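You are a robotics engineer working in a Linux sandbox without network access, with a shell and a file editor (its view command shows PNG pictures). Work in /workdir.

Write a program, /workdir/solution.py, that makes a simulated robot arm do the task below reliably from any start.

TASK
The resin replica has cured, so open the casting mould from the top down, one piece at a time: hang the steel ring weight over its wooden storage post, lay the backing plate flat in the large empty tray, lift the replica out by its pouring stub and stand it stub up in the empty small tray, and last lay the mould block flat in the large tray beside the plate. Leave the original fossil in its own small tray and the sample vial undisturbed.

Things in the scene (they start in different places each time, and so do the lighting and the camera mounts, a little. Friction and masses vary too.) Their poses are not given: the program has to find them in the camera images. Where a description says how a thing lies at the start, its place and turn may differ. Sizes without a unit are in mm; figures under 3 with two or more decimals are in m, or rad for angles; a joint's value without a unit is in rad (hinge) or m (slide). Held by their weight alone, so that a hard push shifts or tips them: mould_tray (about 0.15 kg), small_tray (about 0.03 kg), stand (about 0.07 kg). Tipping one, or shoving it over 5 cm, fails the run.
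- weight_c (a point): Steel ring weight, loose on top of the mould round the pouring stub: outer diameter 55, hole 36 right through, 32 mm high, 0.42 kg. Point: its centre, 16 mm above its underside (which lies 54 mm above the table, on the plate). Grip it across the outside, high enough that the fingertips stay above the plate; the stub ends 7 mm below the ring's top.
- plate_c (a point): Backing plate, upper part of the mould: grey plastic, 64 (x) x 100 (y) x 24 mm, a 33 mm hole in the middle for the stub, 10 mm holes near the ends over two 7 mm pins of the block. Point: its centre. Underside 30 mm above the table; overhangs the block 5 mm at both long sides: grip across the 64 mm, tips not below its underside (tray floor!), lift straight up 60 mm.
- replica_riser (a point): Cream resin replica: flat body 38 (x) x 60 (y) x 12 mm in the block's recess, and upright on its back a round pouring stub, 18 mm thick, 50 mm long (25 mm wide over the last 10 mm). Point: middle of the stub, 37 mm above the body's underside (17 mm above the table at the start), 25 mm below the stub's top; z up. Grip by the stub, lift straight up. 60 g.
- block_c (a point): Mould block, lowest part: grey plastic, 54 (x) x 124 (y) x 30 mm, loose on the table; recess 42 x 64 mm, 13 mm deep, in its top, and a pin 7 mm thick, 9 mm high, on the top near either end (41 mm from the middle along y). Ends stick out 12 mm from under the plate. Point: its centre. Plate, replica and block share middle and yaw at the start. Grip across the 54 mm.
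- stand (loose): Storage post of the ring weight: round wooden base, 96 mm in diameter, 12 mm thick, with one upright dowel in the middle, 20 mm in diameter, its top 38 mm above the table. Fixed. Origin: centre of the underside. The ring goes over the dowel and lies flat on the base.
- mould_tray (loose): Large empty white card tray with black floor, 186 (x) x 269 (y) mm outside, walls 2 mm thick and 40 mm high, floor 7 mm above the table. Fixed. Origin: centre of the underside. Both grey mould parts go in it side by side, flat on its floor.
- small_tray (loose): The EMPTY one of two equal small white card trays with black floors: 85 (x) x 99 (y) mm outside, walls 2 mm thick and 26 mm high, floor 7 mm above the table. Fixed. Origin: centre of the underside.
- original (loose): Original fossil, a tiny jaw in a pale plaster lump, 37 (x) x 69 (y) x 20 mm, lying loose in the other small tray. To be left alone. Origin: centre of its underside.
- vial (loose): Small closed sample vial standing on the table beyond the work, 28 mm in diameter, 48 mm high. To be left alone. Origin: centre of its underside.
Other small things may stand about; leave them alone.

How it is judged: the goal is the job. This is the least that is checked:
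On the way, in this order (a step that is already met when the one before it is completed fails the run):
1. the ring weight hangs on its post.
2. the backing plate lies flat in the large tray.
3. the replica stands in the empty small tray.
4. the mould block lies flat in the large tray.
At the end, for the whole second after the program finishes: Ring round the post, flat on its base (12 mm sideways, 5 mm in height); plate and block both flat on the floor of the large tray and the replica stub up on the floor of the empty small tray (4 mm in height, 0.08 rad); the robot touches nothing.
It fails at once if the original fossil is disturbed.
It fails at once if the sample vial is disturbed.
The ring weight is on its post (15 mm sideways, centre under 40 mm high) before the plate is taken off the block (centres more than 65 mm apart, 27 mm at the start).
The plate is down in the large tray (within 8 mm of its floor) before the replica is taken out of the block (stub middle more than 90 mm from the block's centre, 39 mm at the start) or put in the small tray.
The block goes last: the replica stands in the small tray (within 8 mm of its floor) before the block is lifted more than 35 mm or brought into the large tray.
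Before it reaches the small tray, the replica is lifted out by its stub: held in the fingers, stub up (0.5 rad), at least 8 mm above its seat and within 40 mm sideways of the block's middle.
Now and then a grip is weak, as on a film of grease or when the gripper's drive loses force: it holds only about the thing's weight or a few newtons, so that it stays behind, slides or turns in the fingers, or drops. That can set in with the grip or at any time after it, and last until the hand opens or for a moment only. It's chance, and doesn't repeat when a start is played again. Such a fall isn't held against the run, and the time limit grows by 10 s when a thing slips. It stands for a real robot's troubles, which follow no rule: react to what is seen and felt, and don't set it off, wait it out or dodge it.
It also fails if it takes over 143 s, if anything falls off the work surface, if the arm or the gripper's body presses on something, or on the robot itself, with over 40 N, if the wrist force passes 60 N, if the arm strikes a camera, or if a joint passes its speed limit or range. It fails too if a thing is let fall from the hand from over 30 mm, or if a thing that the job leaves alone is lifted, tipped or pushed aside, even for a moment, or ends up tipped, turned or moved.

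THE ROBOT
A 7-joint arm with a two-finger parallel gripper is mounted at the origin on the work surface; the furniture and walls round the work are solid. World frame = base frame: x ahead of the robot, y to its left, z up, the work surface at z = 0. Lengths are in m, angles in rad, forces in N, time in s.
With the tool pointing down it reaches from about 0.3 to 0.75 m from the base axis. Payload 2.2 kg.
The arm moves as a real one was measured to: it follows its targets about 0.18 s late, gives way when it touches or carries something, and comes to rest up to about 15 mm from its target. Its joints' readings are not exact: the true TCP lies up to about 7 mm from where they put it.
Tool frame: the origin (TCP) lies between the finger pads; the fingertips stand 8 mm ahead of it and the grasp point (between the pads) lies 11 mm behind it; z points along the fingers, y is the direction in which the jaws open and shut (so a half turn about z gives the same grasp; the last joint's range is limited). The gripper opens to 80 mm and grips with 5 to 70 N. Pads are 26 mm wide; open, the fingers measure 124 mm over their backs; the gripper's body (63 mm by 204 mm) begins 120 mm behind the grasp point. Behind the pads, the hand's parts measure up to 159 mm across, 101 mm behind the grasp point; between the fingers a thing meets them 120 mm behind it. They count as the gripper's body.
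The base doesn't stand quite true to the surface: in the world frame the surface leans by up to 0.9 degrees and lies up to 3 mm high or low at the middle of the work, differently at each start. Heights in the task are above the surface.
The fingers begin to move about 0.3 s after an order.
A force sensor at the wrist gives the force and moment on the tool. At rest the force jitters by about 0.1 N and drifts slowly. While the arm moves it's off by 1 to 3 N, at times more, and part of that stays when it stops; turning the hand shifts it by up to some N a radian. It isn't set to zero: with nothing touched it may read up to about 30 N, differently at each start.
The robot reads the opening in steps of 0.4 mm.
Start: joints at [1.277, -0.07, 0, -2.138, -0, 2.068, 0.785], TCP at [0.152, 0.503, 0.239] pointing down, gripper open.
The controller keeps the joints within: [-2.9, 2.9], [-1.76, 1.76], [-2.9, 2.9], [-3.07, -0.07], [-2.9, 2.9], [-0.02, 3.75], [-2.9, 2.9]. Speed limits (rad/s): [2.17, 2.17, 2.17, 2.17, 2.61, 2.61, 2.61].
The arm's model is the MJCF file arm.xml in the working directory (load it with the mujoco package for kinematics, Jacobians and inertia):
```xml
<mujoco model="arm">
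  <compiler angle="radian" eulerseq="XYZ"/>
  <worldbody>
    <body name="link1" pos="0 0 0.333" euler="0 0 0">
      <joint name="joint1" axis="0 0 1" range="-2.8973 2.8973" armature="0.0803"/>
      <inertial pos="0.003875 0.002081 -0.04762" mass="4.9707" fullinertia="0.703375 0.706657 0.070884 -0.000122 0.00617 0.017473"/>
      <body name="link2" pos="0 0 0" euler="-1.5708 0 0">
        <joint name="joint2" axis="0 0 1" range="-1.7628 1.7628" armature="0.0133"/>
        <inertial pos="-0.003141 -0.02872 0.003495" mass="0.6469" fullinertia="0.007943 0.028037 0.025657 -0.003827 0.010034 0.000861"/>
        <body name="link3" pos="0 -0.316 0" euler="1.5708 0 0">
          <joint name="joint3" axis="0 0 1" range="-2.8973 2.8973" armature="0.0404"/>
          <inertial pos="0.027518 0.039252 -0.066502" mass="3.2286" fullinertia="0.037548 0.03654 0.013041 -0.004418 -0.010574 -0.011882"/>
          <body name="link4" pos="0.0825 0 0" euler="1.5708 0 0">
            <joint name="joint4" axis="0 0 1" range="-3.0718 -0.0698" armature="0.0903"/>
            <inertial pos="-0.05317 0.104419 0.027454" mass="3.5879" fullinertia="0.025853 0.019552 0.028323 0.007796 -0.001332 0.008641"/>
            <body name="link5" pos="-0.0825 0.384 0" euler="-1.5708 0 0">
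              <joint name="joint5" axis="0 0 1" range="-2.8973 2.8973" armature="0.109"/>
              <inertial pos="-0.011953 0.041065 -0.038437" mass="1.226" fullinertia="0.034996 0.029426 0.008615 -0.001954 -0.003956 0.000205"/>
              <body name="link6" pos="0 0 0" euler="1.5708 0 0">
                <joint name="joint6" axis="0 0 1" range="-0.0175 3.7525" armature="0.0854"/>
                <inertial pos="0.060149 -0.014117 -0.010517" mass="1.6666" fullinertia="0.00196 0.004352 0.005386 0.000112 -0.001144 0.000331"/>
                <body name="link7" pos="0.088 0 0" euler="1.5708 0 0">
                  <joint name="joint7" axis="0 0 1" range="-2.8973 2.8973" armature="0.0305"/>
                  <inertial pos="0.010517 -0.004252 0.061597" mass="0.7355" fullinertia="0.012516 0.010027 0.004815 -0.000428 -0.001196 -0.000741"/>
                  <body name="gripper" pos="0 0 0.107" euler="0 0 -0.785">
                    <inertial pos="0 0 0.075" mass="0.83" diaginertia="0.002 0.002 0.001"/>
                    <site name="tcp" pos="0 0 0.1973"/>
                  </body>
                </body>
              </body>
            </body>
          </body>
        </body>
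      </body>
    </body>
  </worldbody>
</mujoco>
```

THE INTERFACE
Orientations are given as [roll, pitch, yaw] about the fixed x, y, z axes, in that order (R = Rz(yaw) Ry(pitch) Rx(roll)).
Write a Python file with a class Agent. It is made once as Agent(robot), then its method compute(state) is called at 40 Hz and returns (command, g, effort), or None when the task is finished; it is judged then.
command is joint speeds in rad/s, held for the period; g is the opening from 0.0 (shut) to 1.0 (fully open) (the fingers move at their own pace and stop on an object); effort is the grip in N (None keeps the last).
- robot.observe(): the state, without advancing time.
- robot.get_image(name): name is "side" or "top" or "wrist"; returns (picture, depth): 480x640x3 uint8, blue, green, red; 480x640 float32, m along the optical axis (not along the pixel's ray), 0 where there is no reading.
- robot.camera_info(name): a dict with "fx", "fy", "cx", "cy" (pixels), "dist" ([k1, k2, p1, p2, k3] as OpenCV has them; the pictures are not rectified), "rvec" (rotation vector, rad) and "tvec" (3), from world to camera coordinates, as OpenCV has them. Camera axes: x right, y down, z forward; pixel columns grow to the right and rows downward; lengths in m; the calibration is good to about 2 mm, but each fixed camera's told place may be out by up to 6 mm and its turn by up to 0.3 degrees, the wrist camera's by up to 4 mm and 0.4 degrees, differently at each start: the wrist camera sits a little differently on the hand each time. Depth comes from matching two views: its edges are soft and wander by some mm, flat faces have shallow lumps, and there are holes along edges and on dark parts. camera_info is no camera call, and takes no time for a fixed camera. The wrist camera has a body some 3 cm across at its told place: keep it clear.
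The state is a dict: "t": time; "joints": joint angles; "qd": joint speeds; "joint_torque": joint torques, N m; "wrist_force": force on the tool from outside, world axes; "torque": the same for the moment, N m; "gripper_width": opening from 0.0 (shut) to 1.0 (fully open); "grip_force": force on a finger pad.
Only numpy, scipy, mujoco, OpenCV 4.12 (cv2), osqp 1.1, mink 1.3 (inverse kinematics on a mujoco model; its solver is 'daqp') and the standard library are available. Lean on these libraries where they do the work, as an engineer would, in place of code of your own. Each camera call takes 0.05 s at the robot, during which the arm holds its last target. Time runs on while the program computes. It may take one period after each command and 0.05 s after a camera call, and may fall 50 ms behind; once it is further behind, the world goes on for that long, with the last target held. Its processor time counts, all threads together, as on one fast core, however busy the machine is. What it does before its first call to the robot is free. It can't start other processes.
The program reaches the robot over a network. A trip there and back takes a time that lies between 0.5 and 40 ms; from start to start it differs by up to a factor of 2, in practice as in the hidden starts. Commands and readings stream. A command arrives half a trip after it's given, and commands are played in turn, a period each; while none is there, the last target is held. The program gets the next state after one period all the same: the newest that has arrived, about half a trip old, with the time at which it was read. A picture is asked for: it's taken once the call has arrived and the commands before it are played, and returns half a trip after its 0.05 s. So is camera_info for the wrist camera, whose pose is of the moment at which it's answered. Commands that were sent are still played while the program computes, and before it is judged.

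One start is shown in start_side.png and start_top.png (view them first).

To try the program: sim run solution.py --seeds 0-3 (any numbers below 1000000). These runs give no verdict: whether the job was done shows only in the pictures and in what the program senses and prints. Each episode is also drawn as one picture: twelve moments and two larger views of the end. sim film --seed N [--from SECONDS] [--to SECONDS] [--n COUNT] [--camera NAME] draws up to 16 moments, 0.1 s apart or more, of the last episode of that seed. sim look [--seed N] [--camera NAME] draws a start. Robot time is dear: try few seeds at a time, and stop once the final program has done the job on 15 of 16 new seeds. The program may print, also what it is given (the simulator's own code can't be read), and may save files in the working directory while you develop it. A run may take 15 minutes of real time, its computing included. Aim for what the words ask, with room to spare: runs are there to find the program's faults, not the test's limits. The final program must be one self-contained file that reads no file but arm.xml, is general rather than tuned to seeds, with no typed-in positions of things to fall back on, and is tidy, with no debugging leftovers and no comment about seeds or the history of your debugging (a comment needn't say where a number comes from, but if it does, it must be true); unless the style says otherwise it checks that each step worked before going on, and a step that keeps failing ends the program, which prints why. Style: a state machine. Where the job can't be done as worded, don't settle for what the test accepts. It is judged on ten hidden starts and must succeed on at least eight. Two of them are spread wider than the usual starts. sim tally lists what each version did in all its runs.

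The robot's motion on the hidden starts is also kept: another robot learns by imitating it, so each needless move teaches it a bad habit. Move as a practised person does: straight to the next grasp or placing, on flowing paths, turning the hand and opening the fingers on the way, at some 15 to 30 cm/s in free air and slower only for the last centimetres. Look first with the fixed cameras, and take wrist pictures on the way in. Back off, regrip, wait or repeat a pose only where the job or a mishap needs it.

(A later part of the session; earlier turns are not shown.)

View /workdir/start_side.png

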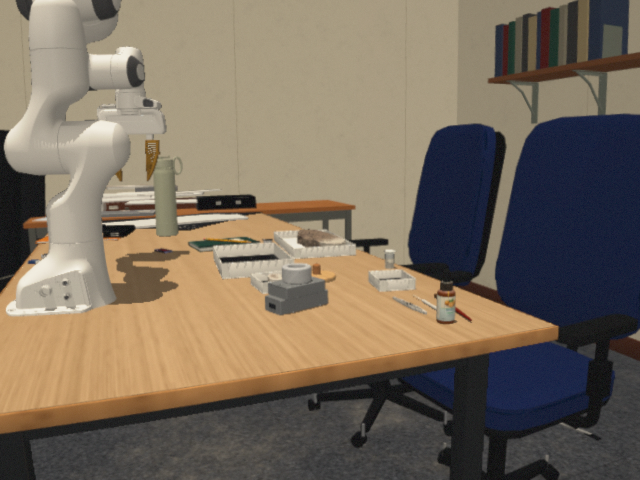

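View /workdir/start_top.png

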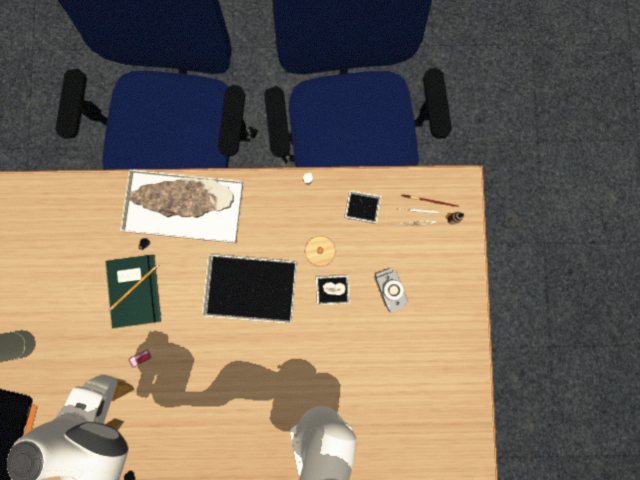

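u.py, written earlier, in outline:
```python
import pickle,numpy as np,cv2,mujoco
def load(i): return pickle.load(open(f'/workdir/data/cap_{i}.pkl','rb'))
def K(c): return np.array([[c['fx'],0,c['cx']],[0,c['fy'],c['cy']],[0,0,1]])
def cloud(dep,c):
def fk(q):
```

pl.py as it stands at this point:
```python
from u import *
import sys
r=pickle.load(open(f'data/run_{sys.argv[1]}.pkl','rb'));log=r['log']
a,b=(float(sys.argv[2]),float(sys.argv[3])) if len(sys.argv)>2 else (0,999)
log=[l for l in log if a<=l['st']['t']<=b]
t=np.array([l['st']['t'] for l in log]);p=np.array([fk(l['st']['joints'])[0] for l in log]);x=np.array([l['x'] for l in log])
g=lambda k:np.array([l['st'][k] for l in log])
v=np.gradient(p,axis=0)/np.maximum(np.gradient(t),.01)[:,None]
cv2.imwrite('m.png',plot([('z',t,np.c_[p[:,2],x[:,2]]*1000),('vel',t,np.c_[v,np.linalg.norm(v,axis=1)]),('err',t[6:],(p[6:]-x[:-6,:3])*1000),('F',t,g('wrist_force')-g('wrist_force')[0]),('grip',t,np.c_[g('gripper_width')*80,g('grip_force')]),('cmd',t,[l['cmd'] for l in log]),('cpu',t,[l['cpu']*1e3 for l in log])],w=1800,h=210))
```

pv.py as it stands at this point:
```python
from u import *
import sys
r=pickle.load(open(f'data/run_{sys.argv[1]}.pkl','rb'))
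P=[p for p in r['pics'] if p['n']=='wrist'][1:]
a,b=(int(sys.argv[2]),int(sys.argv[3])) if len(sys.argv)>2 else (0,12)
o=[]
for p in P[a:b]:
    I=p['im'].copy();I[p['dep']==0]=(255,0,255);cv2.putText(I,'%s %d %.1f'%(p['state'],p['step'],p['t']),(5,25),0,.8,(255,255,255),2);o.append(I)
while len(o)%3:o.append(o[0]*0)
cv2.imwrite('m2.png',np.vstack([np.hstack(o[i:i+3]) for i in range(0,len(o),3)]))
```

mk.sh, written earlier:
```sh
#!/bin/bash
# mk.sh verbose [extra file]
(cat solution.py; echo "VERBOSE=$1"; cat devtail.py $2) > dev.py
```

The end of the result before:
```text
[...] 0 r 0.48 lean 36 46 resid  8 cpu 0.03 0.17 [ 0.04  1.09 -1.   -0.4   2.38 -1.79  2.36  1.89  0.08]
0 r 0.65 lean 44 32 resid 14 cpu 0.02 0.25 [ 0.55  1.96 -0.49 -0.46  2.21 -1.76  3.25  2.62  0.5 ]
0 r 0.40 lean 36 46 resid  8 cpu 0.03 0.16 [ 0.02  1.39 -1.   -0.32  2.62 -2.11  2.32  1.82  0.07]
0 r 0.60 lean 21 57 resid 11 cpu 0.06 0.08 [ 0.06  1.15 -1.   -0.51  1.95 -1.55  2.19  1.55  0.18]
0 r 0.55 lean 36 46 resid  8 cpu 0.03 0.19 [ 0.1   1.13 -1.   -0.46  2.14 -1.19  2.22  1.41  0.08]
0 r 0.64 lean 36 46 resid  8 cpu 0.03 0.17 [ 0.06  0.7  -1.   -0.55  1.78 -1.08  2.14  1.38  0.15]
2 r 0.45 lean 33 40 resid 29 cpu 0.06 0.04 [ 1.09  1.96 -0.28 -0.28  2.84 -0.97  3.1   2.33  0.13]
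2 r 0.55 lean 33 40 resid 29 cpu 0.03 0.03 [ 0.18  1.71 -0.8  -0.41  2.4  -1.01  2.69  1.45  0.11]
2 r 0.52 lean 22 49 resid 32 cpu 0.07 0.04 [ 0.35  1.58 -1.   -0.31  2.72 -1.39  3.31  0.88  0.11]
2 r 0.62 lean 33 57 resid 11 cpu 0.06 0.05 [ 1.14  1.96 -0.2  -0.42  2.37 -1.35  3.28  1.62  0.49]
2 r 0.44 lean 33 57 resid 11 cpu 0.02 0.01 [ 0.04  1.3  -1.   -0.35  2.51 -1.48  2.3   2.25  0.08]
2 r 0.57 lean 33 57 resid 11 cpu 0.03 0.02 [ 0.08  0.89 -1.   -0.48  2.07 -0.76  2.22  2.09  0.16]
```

```bash
cd /workdir; sed -i "s/^FR.*//; s/FR=(.2,.85)/FR=(.1,1.)/" inj.py; ./mk.sh 0 inj.py; sim run dev.py --seeds 5-7 | cut -c1-170
```

```text
seed 5: ran (54.3 s, 1.2 s of it while the program computed)
  peaks (forces smoothed over 0.04 s; joint_speed as a share of its limit): {'wrist_N': 5.23, 'joint_speed': 0.33}
  printed:
    INJECT 0 0.1
    ring weight: slipped out of the fingers
    4.08 SEARCH 0 hand [440.6 383.4 136.6  93.1   0.5  -0. ] err [-24.3  61.6   6.2] gap 43.0 grip 0.0
        fit_piece ring weight None 7ms
        solid 77 3 None 0ms
        solid 5805 19 None 80ms
        solid 1329 19 [425.6 405.2  61.6 -58.7   0.8  -0.8] 144ms
    5.40 REACH 0 hand [437.7 386.2 168.9  93.2  -0.2   0.2] err [-0.9  0.  -1.1] gap 80.1 grip 0.0
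    6.78 GRIP 0 hand [424.7 405.4  89.4  91.3  -0.1   0. ] err [-0.6  0.4 13.9] gap 80.1 grip 0.0
    7.43 CARRY 0 hand [426.1 405.6  73.9  91.3  -0.   -0. ] err [ 0.7  0.6 -1.6] gap 51.2 grip 50.0
    10.61 SET_DOWN 0 hand [ 686.  -175.4  122.8   90.2    0.1    0.1] err [-7.6 16.2 41.8] gap 51.2 grip 49.9
    11.83 RELEASE 0 hand [ 694.5 -197.    25.4   90.     0.3   -0.1] err [1.6 0.9 1. ] gap 51.2 grip 49.9
    INJECT 1 0.28
    backing plate: slipped out of the fingers
    18.54 SEARCH 1 hand [462.  214.3 131.3  69.8   0.    0.1] err [-9.5 79.2  1. ] gap 53.1 grip 0.0
        fit_piece backing plate None 12ms
        solid 1480 3 [444.4 276.5   5.2  70.1   0.3  -1. ] 31ms
    19.97 REACH 1 hand [460.9 221.7 168.8  59.   -0.    0.3] err [-0.8  0.7 -1.2] gap 80.1 grip 0.0
    21.35 GRIP 1 hand [444.  277.5  32.5  70.4  -0.    0.1] err [-0.2 -0.4 13.8] gap 80.1 grip 0.0
    21.90 CARRY 1 hand [444.1 277.8  17.1  70.4   0.    0. ] err [-0.2 -0.1 -1.6] gap 61.3 grip 40.0
    25.02 SET_DOWN 1 hand [ 467.8 -335.4  102.1   -1.8    0.     0. ] err [ 1.7 17.3 21.2] gap 61.3 grip 40.0
    26.25 RELEASE 1 hand [ 466.6 -351.4   16.5   -3.5    0.    -0. ] err [ 1.2 -0.4  1. ] gap 61.3 grip 40.0
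    INJECT 2 0.7
        fit_piece replica None 8ms
        solid 230 3 [ 452.9   60.7  114.3 -137.9  -12.6 -145.1] 35ms
    replica: slipped out of the fingers
    33.91 SEARCH 2 hand [420.1  74.3 110.6  89.3   0.4   0. ] err [-4.8 12.  11.9] gap 4.7 grip 0.0
        fit_piece replica None 4ms
        solid 731 3 None 32ms
        solid 1059 19 [422.9  76.8   9.4 -63.1   0.7  -0.9] 180ms
    mould block: slipped out of the fingers
    38.92 SEARCH 3 hand [441.1 406.4  51.8  94.   -0.2  -0.5] err [ -2.   17.4 -61.2] gap 41.8 grip 0.0
    39.94 REACH 3 hand [434.7 408.8 170.6  91.4  -0.   -0. ] err [-1.4  0.8  0.6] gap 71.1 grip 0.0
    41.10 GRIP 3 hand [440.9 406.8  31.2  93.6  -0.1   0.2] err [-0.6 -1.   9.3] gap 80.1 grip 0.0
    41.75 CARRY 3 hand [441.2 408.4  22.6  93.7   0.1   0. ] err [-0.2  0.6  0.7] gap 51.2 grip 40.0
    INJECT 3 0.4
    43.58 SLIPPED 3 hand [508.5 103.9 110.3  48.1   0.   -0. ] err [ 34.3 347.8  26.1] gap 45.3 grip 0.0
    mould block: slipped out of the fingers
    43.60 SEARCH 3 hand [508.8  97.3 110.1  47.2   0.   -0. ] err [-3.8 79.6  0.9] gap 43.0 grip 0.0
        fit_piece mould block None 4ms
        solid 1583 3 None 31ms
        solid 4164 19 [505.  155.8  17.7  61.3 -11.3   5.4] 197ms
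    45.02 REACH 3 hand [506.7 102.9 169.1  35.    0.    0.3] err [-1.7 -0.4 -0.9] gap 80.1 grip 0.0
    47.16 GRIP 3 hand [510.7 160.4  43.2  61.6 -11.2   5.5] err [ 3.  -0.2 10.4] gap 80.1 grip 0.0
    47.81 CARRY 3 hand [508.8 159.7  32.4  61.2 -11.1   5.2] err [ 1.1 -0.9 -0.4] gap 51.2 grip 40.0
    50.06 SET_DOWN 3 hand [ 472.4 -225.   107.5   -0.5   -0.5   -0.1] err [-1.1 19.2 24.9] gap 49.2 grip 70.0
    51.34 RELEASE 3 hand [ 473.7 -244.    25.3   -4.1   -0.    -0. ] err [ 1.4 -0.3  1. ] gap 49.2 grip 70.0
    51.79 WITHDRAW 3 hand [ 474.1 -243.8   25.2   -4.2    0.1   -0.2] err [ 1.9 -0.1  0.9] gap 60.1 grip 0.0
    The mould is open and all four pieces are in their places.
    52.79 DONE 3 hand [ 470.8 -242.6  102.9   -3.7    0.    -0.3] err [-1.4  1.1  2.9] gap 67.2 grip 0.0
    id a98903 t 52.8 final rel: [ 2.2  0.1 -0.6  0.4 -0.2] [-51.5   0.3  -1.7   0.1  -0.1] [ 9.3  6.9  0.   0.2 -0.3] [55.7 -1.4 -0.2 -0.1 -0.1]
seed 6: ran (59.18 s, 0.73 s of it while the program computed)
  peaks (forces smoothed over 0.04 s; joint_speed as a share of its limit): {'wrist_N': 4.89, 'joint_speed': 0.72}
  printed:
    ring weight: slipped out of the fingers
    6.15 SEARCH 0 hand [ 457.7 -394.8  102.8  140.    -0.1   -0.5] err [ -0.2  -9.9 -40.5] gap 41.4 grip 0.0
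    7.15 REACH 0 hand [ 456.4 -394.6  171.6  139.6   -0.    -0.1] err [-0.   0.2  1.6] gap 68.7 grip 0.0
    8.28 GRIP 0 hand [ 459.7 -390.2   86.4  139.8    0.1    0.1] err [-0.5  0.6 13.1] gap 80.1 grip 0.0
    8.93 CARRY 0 hand [ 461.1 -390.6   71.7  139.8    0.1   -0. ] err [ 0.9  0.1 -1.6] gap 50.4 grip 50.2
    9.41 SLIPPED 0 hand [ 460.8 -391.2  103.1  139.8   -0.3   -0.3] err [-248.2 -521.6   17.8] gap 42.2 grip 0.0
    ring weight: slipped out of the fingers
    9.43 SEARCH 0 hand [ 460.7 -390.9  107.2  139.7   -0.3   -0.4] err [ -1.4 -13.3 -35.1] gap 37.1 grip 0.0
    10.43 REACH 0 hand [ 459.5 -392.2  172.1  139.4   -0.1   -0. ] err [-0.6 -1.2  2.1] gap 68.3 grip 0.0
    11.59 GRIP 0 hand [ 459.9 -390.5   83.6  139.6    0.     0.2] err [-0.4  0.7 11.1] gap 80.1 grip 0.0
    12.24 CARRY 0 hand [ 461.1 -391.    71.   139.8   -0.     0.1] err [ 0.8  0.1 -1.4] gap 50.4 grip 50.2
    15.17 SET_DOWN 0 hand [695.4 115.8 120.8 134.9  -0.    0.1] err [-13.5 -14.6  35.5] gap 50.4 grip 50.0
    16.34 RELEASE 0 hand [716.7 127.9  28.8 134.8  -0.4  -0.1] err [ 2.9 -0.8  1. ] gap 50.4 grip 50.0
    INJECT 1 0.7
    backing plate: slipped out of the fingers
    24.52 SEARCH 1 hand [379.  264.8 128.2 173.3   0.6   0. ] err [  6.9 -78.    0.4] gap 52.7 grip 0.0
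    INJECT 2 0.91
    replica: slipped out of the fingers
    33.53 SEARCH 2 hand [519.1  78.9  70.2  79.2  -0.    0.1] err [-1.  -1.6 29.3] gap 5.9 grip 0.0
        fit_piece replica None 8ms
        solid 758 3 None 24ms
        solid 1175 19 [537.2  71.   29.4  74.7  16.   61.1] 156ms
    34.78 REACH 2 hand [518.   79.5 171.1  79.2  -0.2  -0.1] err [-0.2 -0.7  1.1] gap 79.3 grip 0.0
    37.85 GRIP 2 hand [571.8  60.9  55.3 165.4   7.1  26.7] err [ 7.9 -0.1 10.2] gap 44.1 grip 0.0
    38.50 CARRY 2 hand [562.4  60.9  45.8 165.1   7.   26.4] err [-1.6 -0.2  0.7] gap 13.7 grip 29.3
    41.30 SET_DOWN 2 hand [515.2  79.  104.6 169.6  -5.4 -32. ] err [-5.6 -0.6  9.5] gap 13.3 grip 29.9
    42.31 RELEASE 2 hand [518.8  85.3  45.3 172.3  -5.2 -33.1] err [1.4 0.8 1. ] gap 13.3 grip 29.9
    INJECT 3 0.26
    mould block: slipped out of the fingers
    48.63 SEARCH 3 hand [ 435.8 -193.9  116.4  150.2    0.1    0.1] err [  8.6 -79.4  -0.1] gap 43.0 grip 0.0
        fit_piece mould block None 10ms
        solid 2939 3 None 28ms
        solid 3368 19 [ 461.7 -229.1    6.1  -39.3   -0.8    0. ] 174ms
    50.06 REACH 3 hand [ 434.4 -199.5  168.6  154.3    0.     0.3] err [-0.4  0.1 -1.4] gap 80.1 grip 0.0
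    51.64 GRIP 3 hand [ 462.3 -227.2   32.   141.8   -0.     0.3] err [ 1.2 -0.5 11.4] gap 80.1 grip 0.0
    52.29 CARRY 3 hand [ 462.9 -227.1   18.8  141.7   -0.     0.1] err [ 1.8 -0.3 -1.8] gap 51.2 grip 40.0
    55.14 SET_DOWN 3 hand [377.9 337.5 112.4 176.6   0.3   0.1] err [  1.5 -17.8  22. ] gap 51.2 grip 40.0
    56.29 RELEASE 3 hand [378.2 356.3  28.4 178.2  -0.    0. ] err [0.9 0.7 1. ] gap 51.2 grip 40.0
    56.74 WITHDRAW 3 hand [378.9 356.3  28.3 178.3  -0.1  -0.2] err [1.6 0.7 0.9] gap 62.1 grip 0.0
    The mould is open and all four pieces are in their places.
    57.73 DONE 3 hand [376.5 354.4 103.2 177.9   0.   -0.3] err [-0.9 -1.2  3.2] gap 69.1 grip 0.0
    id ba0cb6 t 57.7 final rel: [ 3.3 -0.9 -0.2  0.3  0.2] [-74.  -16.1  -0.3  -0.1   0.3] [ 0.2 -3.5 -0.6 -1.5  0.1] [52.3 -1.4 -0.1  0.2 -0.2]
seed 7: ran (63.18 s, 0.71 s of it while the program computed)
  peaks (forces smoothed over 0.04 s; joint_speed as a share of its limit): {'wrist_N': 6.09, 'joint_speed': 0.75}
  printed:
    ring weight: slipped out of the fingers
    3.89 SEARCH 0 hand [450.9 392.4 107.9  64.9   0.7  -0.2] err [  1.8   9.9 -40.4] gap 38.7 grip 0.0
    4.89 REACH 0 hand [449.5 391.3 171.7  65.1   0.1   0. ] err [-0.4 -0.5  1.7] gap 68.3 grip 0.0
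    6.03 GRIP 0 hand [446.6 391.3  90.9  65.   -0.1   0.1] err [-0.6 -0.4 13.1] gap 80.1 grip 0.0
    6.67 CARRY 0 hand [447.3 392.7  76.2  65.    0.    0. ] err [ 0.1  1.  -1.6] gap 50.4 grip 50.2
    9.22 SET_DOWN 0 hand [424.2 -77.1 131.1  60.2   0.   -0.5] err [-1.6 18.1 46.5] gap 50.0 grip 50.0
    10.40 RELEASE 0 hand [ 420.4 -101.7   27.2   60.1   -0.    -0. ] err [-0.3  0.2  1. ] gap 50.0 grip 50.0
    INJECT 1 0.38
    backing plate: slipped out of the fingers
    17.08 SEARCH 1 hand [301.   75.  131.4  37.9   0.2  -0.1] err [ 8.3 75.6 -1.2] gap 52.3 grip 0.0
        fit_piece backing plate None 15ms
        solid 2000 3 [289.3 120.3   4.2  61.3   0.   -0.9] 34ms
    18.48 REACH 1 hand [300.8  80.6 169.   32.   -0.1   0.3] err [-0.9 -0.1 -1. ] gap 80.1 grip 0.0
    20.18 GRIP 1 hand [288.8 123.8  32.4  61.6   0.1  -0.1] err [-0.4 -0.3 14.8] gap 80.1 grip 0.0
    20.73 CARRY 1 hand [288.3 123.4  14.1  61.6  -0.    0.1] err [-0.8 -0.7 -3.4] gap 60.9 grip 40.0
    23.71 SET_DOWN 1 hand [ 451.7 -405.1   96.6   -1.6    0.2    0.3] err [-12.6  15.2  15.6] gap 60.9 grip 40.0
    24.93 RELEASE 1 hand [ 453.5 -418.4   16.8   -4.     0.2   -0.1] err [ 0.9 -0.2  1. ] gap 60.9 grip 40.0
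    INJECT 2 0.51
    replica: slipped out of the fingers
    32.62 SEARCH 2 hand [502.9  92.6 126.8  90.    0.3  -0.8] err [-66.5  49.6   3.9] gap 5.9 grip 0.0
        fit_piece replica None 11ms
        solid 0 3 None 0ms
        solid 1134 19 [431.  117.1  25.8 -58.6  52.4 -89.3] 165ms
    34.04 REACH 2 hand [496.6  96.7 169.8  95.9   0.2   0.1] err [-3.  -0.1 -0.2] gap 80.1 grip 0.0
    37.75 GRIP 2 hand [387.6  97.8  46.9  29.9  15.  -25.5] err [-7.3 -2.1 11.1] gap 44.1 grip 0.0
    replica: the fingers did not close on it
    39.65 SEARCH 2 hand [400.7 101.   34.4  30.   14.8 -25.9] err [ 5.8  1.  -1.4] gap 35.9 grip 0.0
        fit_piece replica None 7ms
        solid 1086 3 [434.1 118.   26.6 -52.1  60.2 -82.6] 24ms
    42.67 REACH 2 hand [426.4 117.  170.9  29.7  -0.    0.2] err [2.3 0.4 0.9] gap 80.1 grip 0.0
        fit_piece replica None 8ms
        solid 1302 3 [429.1 119.2  25.2 -52.4  60.9 -82.1] 20ms
    45.58 GRIP 2 hand [392.8  93.4  33.1  36.7  20.2 -26.7] err [-7.4 -4.3 10.9] gap 44.1 grip 0.0
    46.23 CARRY 2 hand [402.8  97.6  16.9  36.9  19.8 -26.5] err [ 2.6 -0.2 -5.3] gap 13.7 grip 30.3
    49.38 SET_DOWN 2 hand [634.1  23.7 118.7 -77.   55.2   9.1] err [-9.5  0.  17.9] gap 13.7 grip 29.9
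        fit_piece replica None 8ms
        solid 1765 3 [ 638.7   15.6   83.2 -168.9  -11.6   -6.6] 20ms
    50.66 RELEASE 2 hand [633.9  18.1  47.7 -79.   56.1  12.5] err [0.9 0.2 1. ] gap 13.7 grip 29.9
    INJECT 3 0.91
    mould block: slipped out of the fingers
    59.89 SEARCH 3 hand [ 469.4 -312.6   67.4   -4.     0.2    0.2] err [ 2.3 -1.  42.4] gap 43.0 grip 0.0
    61.24 WITHDRAW 3 hand [ 469.2 -313.4  171.4   -4.5    0.    -0.1] err [-0.1  0.3  1.4] gap 80.1 grip 0.0
    The mould is open and all four pieces are in their places.
    61.77 DONE 3 hand [ 469.  -313.4  171.4   -4.5    0.    -0. ] err [-0.4  0.3  1.4] gap 80.1 grip 0.0
    id 5ac3b2 t 61.8 final rel: [-0.1 -0.6 -1.   0.3  0. ] [-50.    1.3  -2.4  -0.   -0.1] [-1.6 -2.5  0.2 -0.3 -0.7] [74.9  3.1  0.  -0.1 -0.5]
seed 5 drawn, picture: /workdir/pics/film_17_5.png
seed 6 drawn, picture: /workdir/pics/film_17_6.png
seed 7 drawn, picture: /workdir/pics/film_17_7.png
3 run
```

```bash
cd /workdir; python - <<'E'
from u import *
np.set_printoptions(precision=1,suppress=True,linewidth=250)
for h,a,b in(('ba0cb6',5.5,6.2),('ba0cb6',8.8,9.45),('ba0cb6',12.1,12.8),('5ac3b2',3.25,3.9),('a98903',38.25,38.95),('a98903',47.7,51)):
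    L=[l for l in pickle.load(open(f'data/run_{h}.pkl','rb'))['log'] if a<=l['st']['t']<=b]
    L=L[::max(1,len(L)//26)]
    print(h,a);print(' z ',np.array([fk(l['st']['joints'])[0][2]*1e3 for l in L]));print(' F ',np.array([l['st']['wrist_force'][2]-L[0]['st']['wrist_force'][2] for l in L]));print(' g ',np.array([l['st']['grip_force'] for l in L]));print(' w ',np.array([l['st']['gripper_width']*80 for l in L]))
E
python pl.py 5ac3b2 32 56; python pv.py 5ac3b2 9 18
```

View /workdir/m.png

View /workdir/m2.png

```text
ba0cb6 5.5
 z  [ 72.4  72.3  72.3  72.3  72.2  72.2  72.2  72.2  72.2  72.2  72.2  72.2  72.3  72.3  72.6  73.1  73.9  75.1  76.8  78.9  81.5  84.4  87.7  91.2  95.   98.8 102.8 106.8 110.7]
 F  [ 0.   0.1  0.3  0.  -0.3 -0.2  0.4  0.4  0.   0.8  0.  -0.2 -2.3 -3.4 -2.2 -2.7 -2.7 -2.6 -2.3 -2.5 -2.8 -2.8 -1.6 -0.9 -1.1 -0.4 -0.8 -0.7  0.1]
 g  [ 0.   0.   0.   0.   0.   0.2 14.2 49.9 49.9 49.9 49.9 49.9 49.9 49.9 27.9 16.9 14.2 13.4 13.1 13.  13.  12.9 12.9 12.9 12.9  1.5  0.   0.   0. ]
 w  [66.8 64.4 62.1 59.4 57.  54.7 51.9 51.2 51.2 51.2 51.2 51.2 51.2 51.2 50.8 51.6 51.9 51.9 51.9 51.9 51.6 51.6 51.2 50.8 49.6 46.5 41.4 36.3 31.2]
ba0cb6 8.8
 z  [ 71.7  71.7  71.7  71.7  71.7  71.7  71.7  71.7  71.7  71.7  71.8  71.8  72.1  72.5  73.3  74.5  76.2  78.4  81.   84.1  87.5  91.1  95.   99.1 103.1 107.2]
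 F  [ 0.   0.5  0.3  0.1  0.6  0.5  0.7  0.7  0.7  0.4 -1.1 -1.3 -2.5 -2.1 -1.9 -1.9 -1.9 -2.4 -3.  -2.8 -1.4 -2.1 -2.2 -1.6 -0.4 -0.6]
 g  [ 0.   0.   1.5  0.  14.4 50.2 50.  50.  50.  50.  50.  50.  21.2 14.  12.2 11.6 11.3 11.3 11.2 11.2 11.2 11.2 11.2  1.3  0.   0. ]
 w  [62.1 59.4 57.  54.7 51.9 50.4 50.  50.  50.  50.  50.  50.  51.2 51.9 51.9 52.3 51.9 51.9 51.9 51.6 51.2 50.8 50.  46.9 42.2 37.1]
ba0cb6 12.1
 z  [ 71.   71.   71.   71.   71.   71.   71.   71.   71.   71.   71.1  71.1  71.3  71.4  71.9  72.6  73.8  75.4  77.5  80.1  83.1  86.6  90.5  94.6  98.9 103.2 107.4 111.4]
 F  [ 0.  -0.2 -0.3  0.1  0.1 -0.3  0.2  0.1 -0.1  0.1 -0.9 -2.8 -3.8 -4.  -4.7 -4.8 -5.8 -4.9 -5.3 -5.1 -4.8 -4.3 -4.4 -4.3 -4.1 -3.5 -3.  -2.6]
 g  [ 0.   0.   0.3  0.1 14.7 50.2 50.  50.  50.  50.  50.  50.  50.  50.  50.  50.  50.  50.  50.  50.  50.  50.  50.  50.  50.  50.  50.  50. ]
 w  [62.1 59.4 57.  54.7 51.9 50.4 50.4 50.4 50.4 50.4 50.4 50.4 50.4 50.4 50.4 50.4 50.4 50.4 50.4 50.4 50.4 50.4 50.4 50.4 50.4 50.4 50.4 50.4]
5ac3b2 3.25
 z  [ 77.1  77.1  77.   77.   76.9  76.9  76.9  76.9  76.9  76.9  76.9  77.   77.1  77.3  77.8  78.6  79.9  81.5  83.7  86.3  89.2  92.6  96.1  99.9 103.9 107.9]
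 F  [ 0.  -0.2 -0.   0.2  0.3  1.4  0.4  0.9  1.1  1.   0.1 -1.2 -2.3 -2.5 -2.6 -3.  -3.1 -2.4 -2.7 -2.1 -2.4 -1.9 -2.  -1.1 -0.4  1.2]
 g  [ 0.   0.   0.   1.3  0.1 13.3 50.2 50.2 50.2 50.2 50.2 50.2 38.1 19.6 15.8 14.7 14.2 14.1 14.1 14.1 14.1 14.1 14.1 14.   0.   0. ]
 w  [64.4 62.1 59.4 57.  54.7 51.9 50.8 50.8 50.8 50.8 50.8 50.8 50.4 51.6 51.6 51.9 51.6 51.6 51.6 51.2 51.2 50.8 50.  48.4 43.7 38.7]
a98903 38.25
 z  [21.8 21.8 21.8 21.8 21.8 21.8 21.8 21.8 21.8 21.8 21.8 21.8 21.8 21.9 22.1 22.5 23.1 24.1 25.5 27.3 29.5 32.1 35.2 38.8 42.7 47.1 51.8 56.7]
 F  [ 0.  -0.   0.3 -0.1  0.   0.1  0.2  0.3  0.3  0.7  0.6  0.5 -0.1 -1.  -1.3 -1.5 -1.5 -1.7 -1.7 -2.6 -1.8 -2.1 -2.  -2.3 -2.6 -1.5 -1.5 -1.3]
 g  [ 0.   0.   0.4  0.1  0.2  0.2 23.2 40.  40.  40.  40.  40.  29.8 13.6 10.1  9.1  8.8  8.7  8.6  8.6  8.6  8.6  8.6  8.6  8.5  0.   0.   0. ]
 w  [66.8 64.4 62.1 59.4 57.  54.7 52.3 51.6 51.6 51.6 51.6 51.6 51.6 52.7 52.7 53.1 53.1 53.1 53.1 52.7 52.7 52.7 52.3 51.9 50.8 46.9 41.8 37.1]
a98903 47.7
 z  [ 32.4  32.4  32.4  34.7  46.8  69.9  93.7 106.9 109.4 107.3 105.6 106.5 107.9 108.  107.4 107.5 108.2 108.7 109.  103.8  96.7  89.5  82.3  71.3  56.6  42.1]
 F  [ 0.   0.1 -0.2 -3.  -2.6 -2.  -1.6  1.1 -0.8 -0.1 -2.8 -0.1 -1.8 -1.3 -0.8 -1.6 -0.8 -0.9 -1.6 -1.4 -2.  -1.  -1.3 -0.  -0.9 -1.7]
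 g  [ 0.  40.  40.  40.  40.  40.  40.  17.9 70.  70.  70.  70.  70.  70.  70.  70.  70.  70.  70.  70.  70.  70.  70.  70.  70.  70. ]
 w  [59.4 51.2 51.2 51.2 51.2 51.2 51.2 52.3 49.2 49.2 49.2 49.2 49.2 49.2 49.2 49.2 49.2 49.2 49.2 49.2 49.2 49.2 49.2 49.2 49.2 49.2]
```

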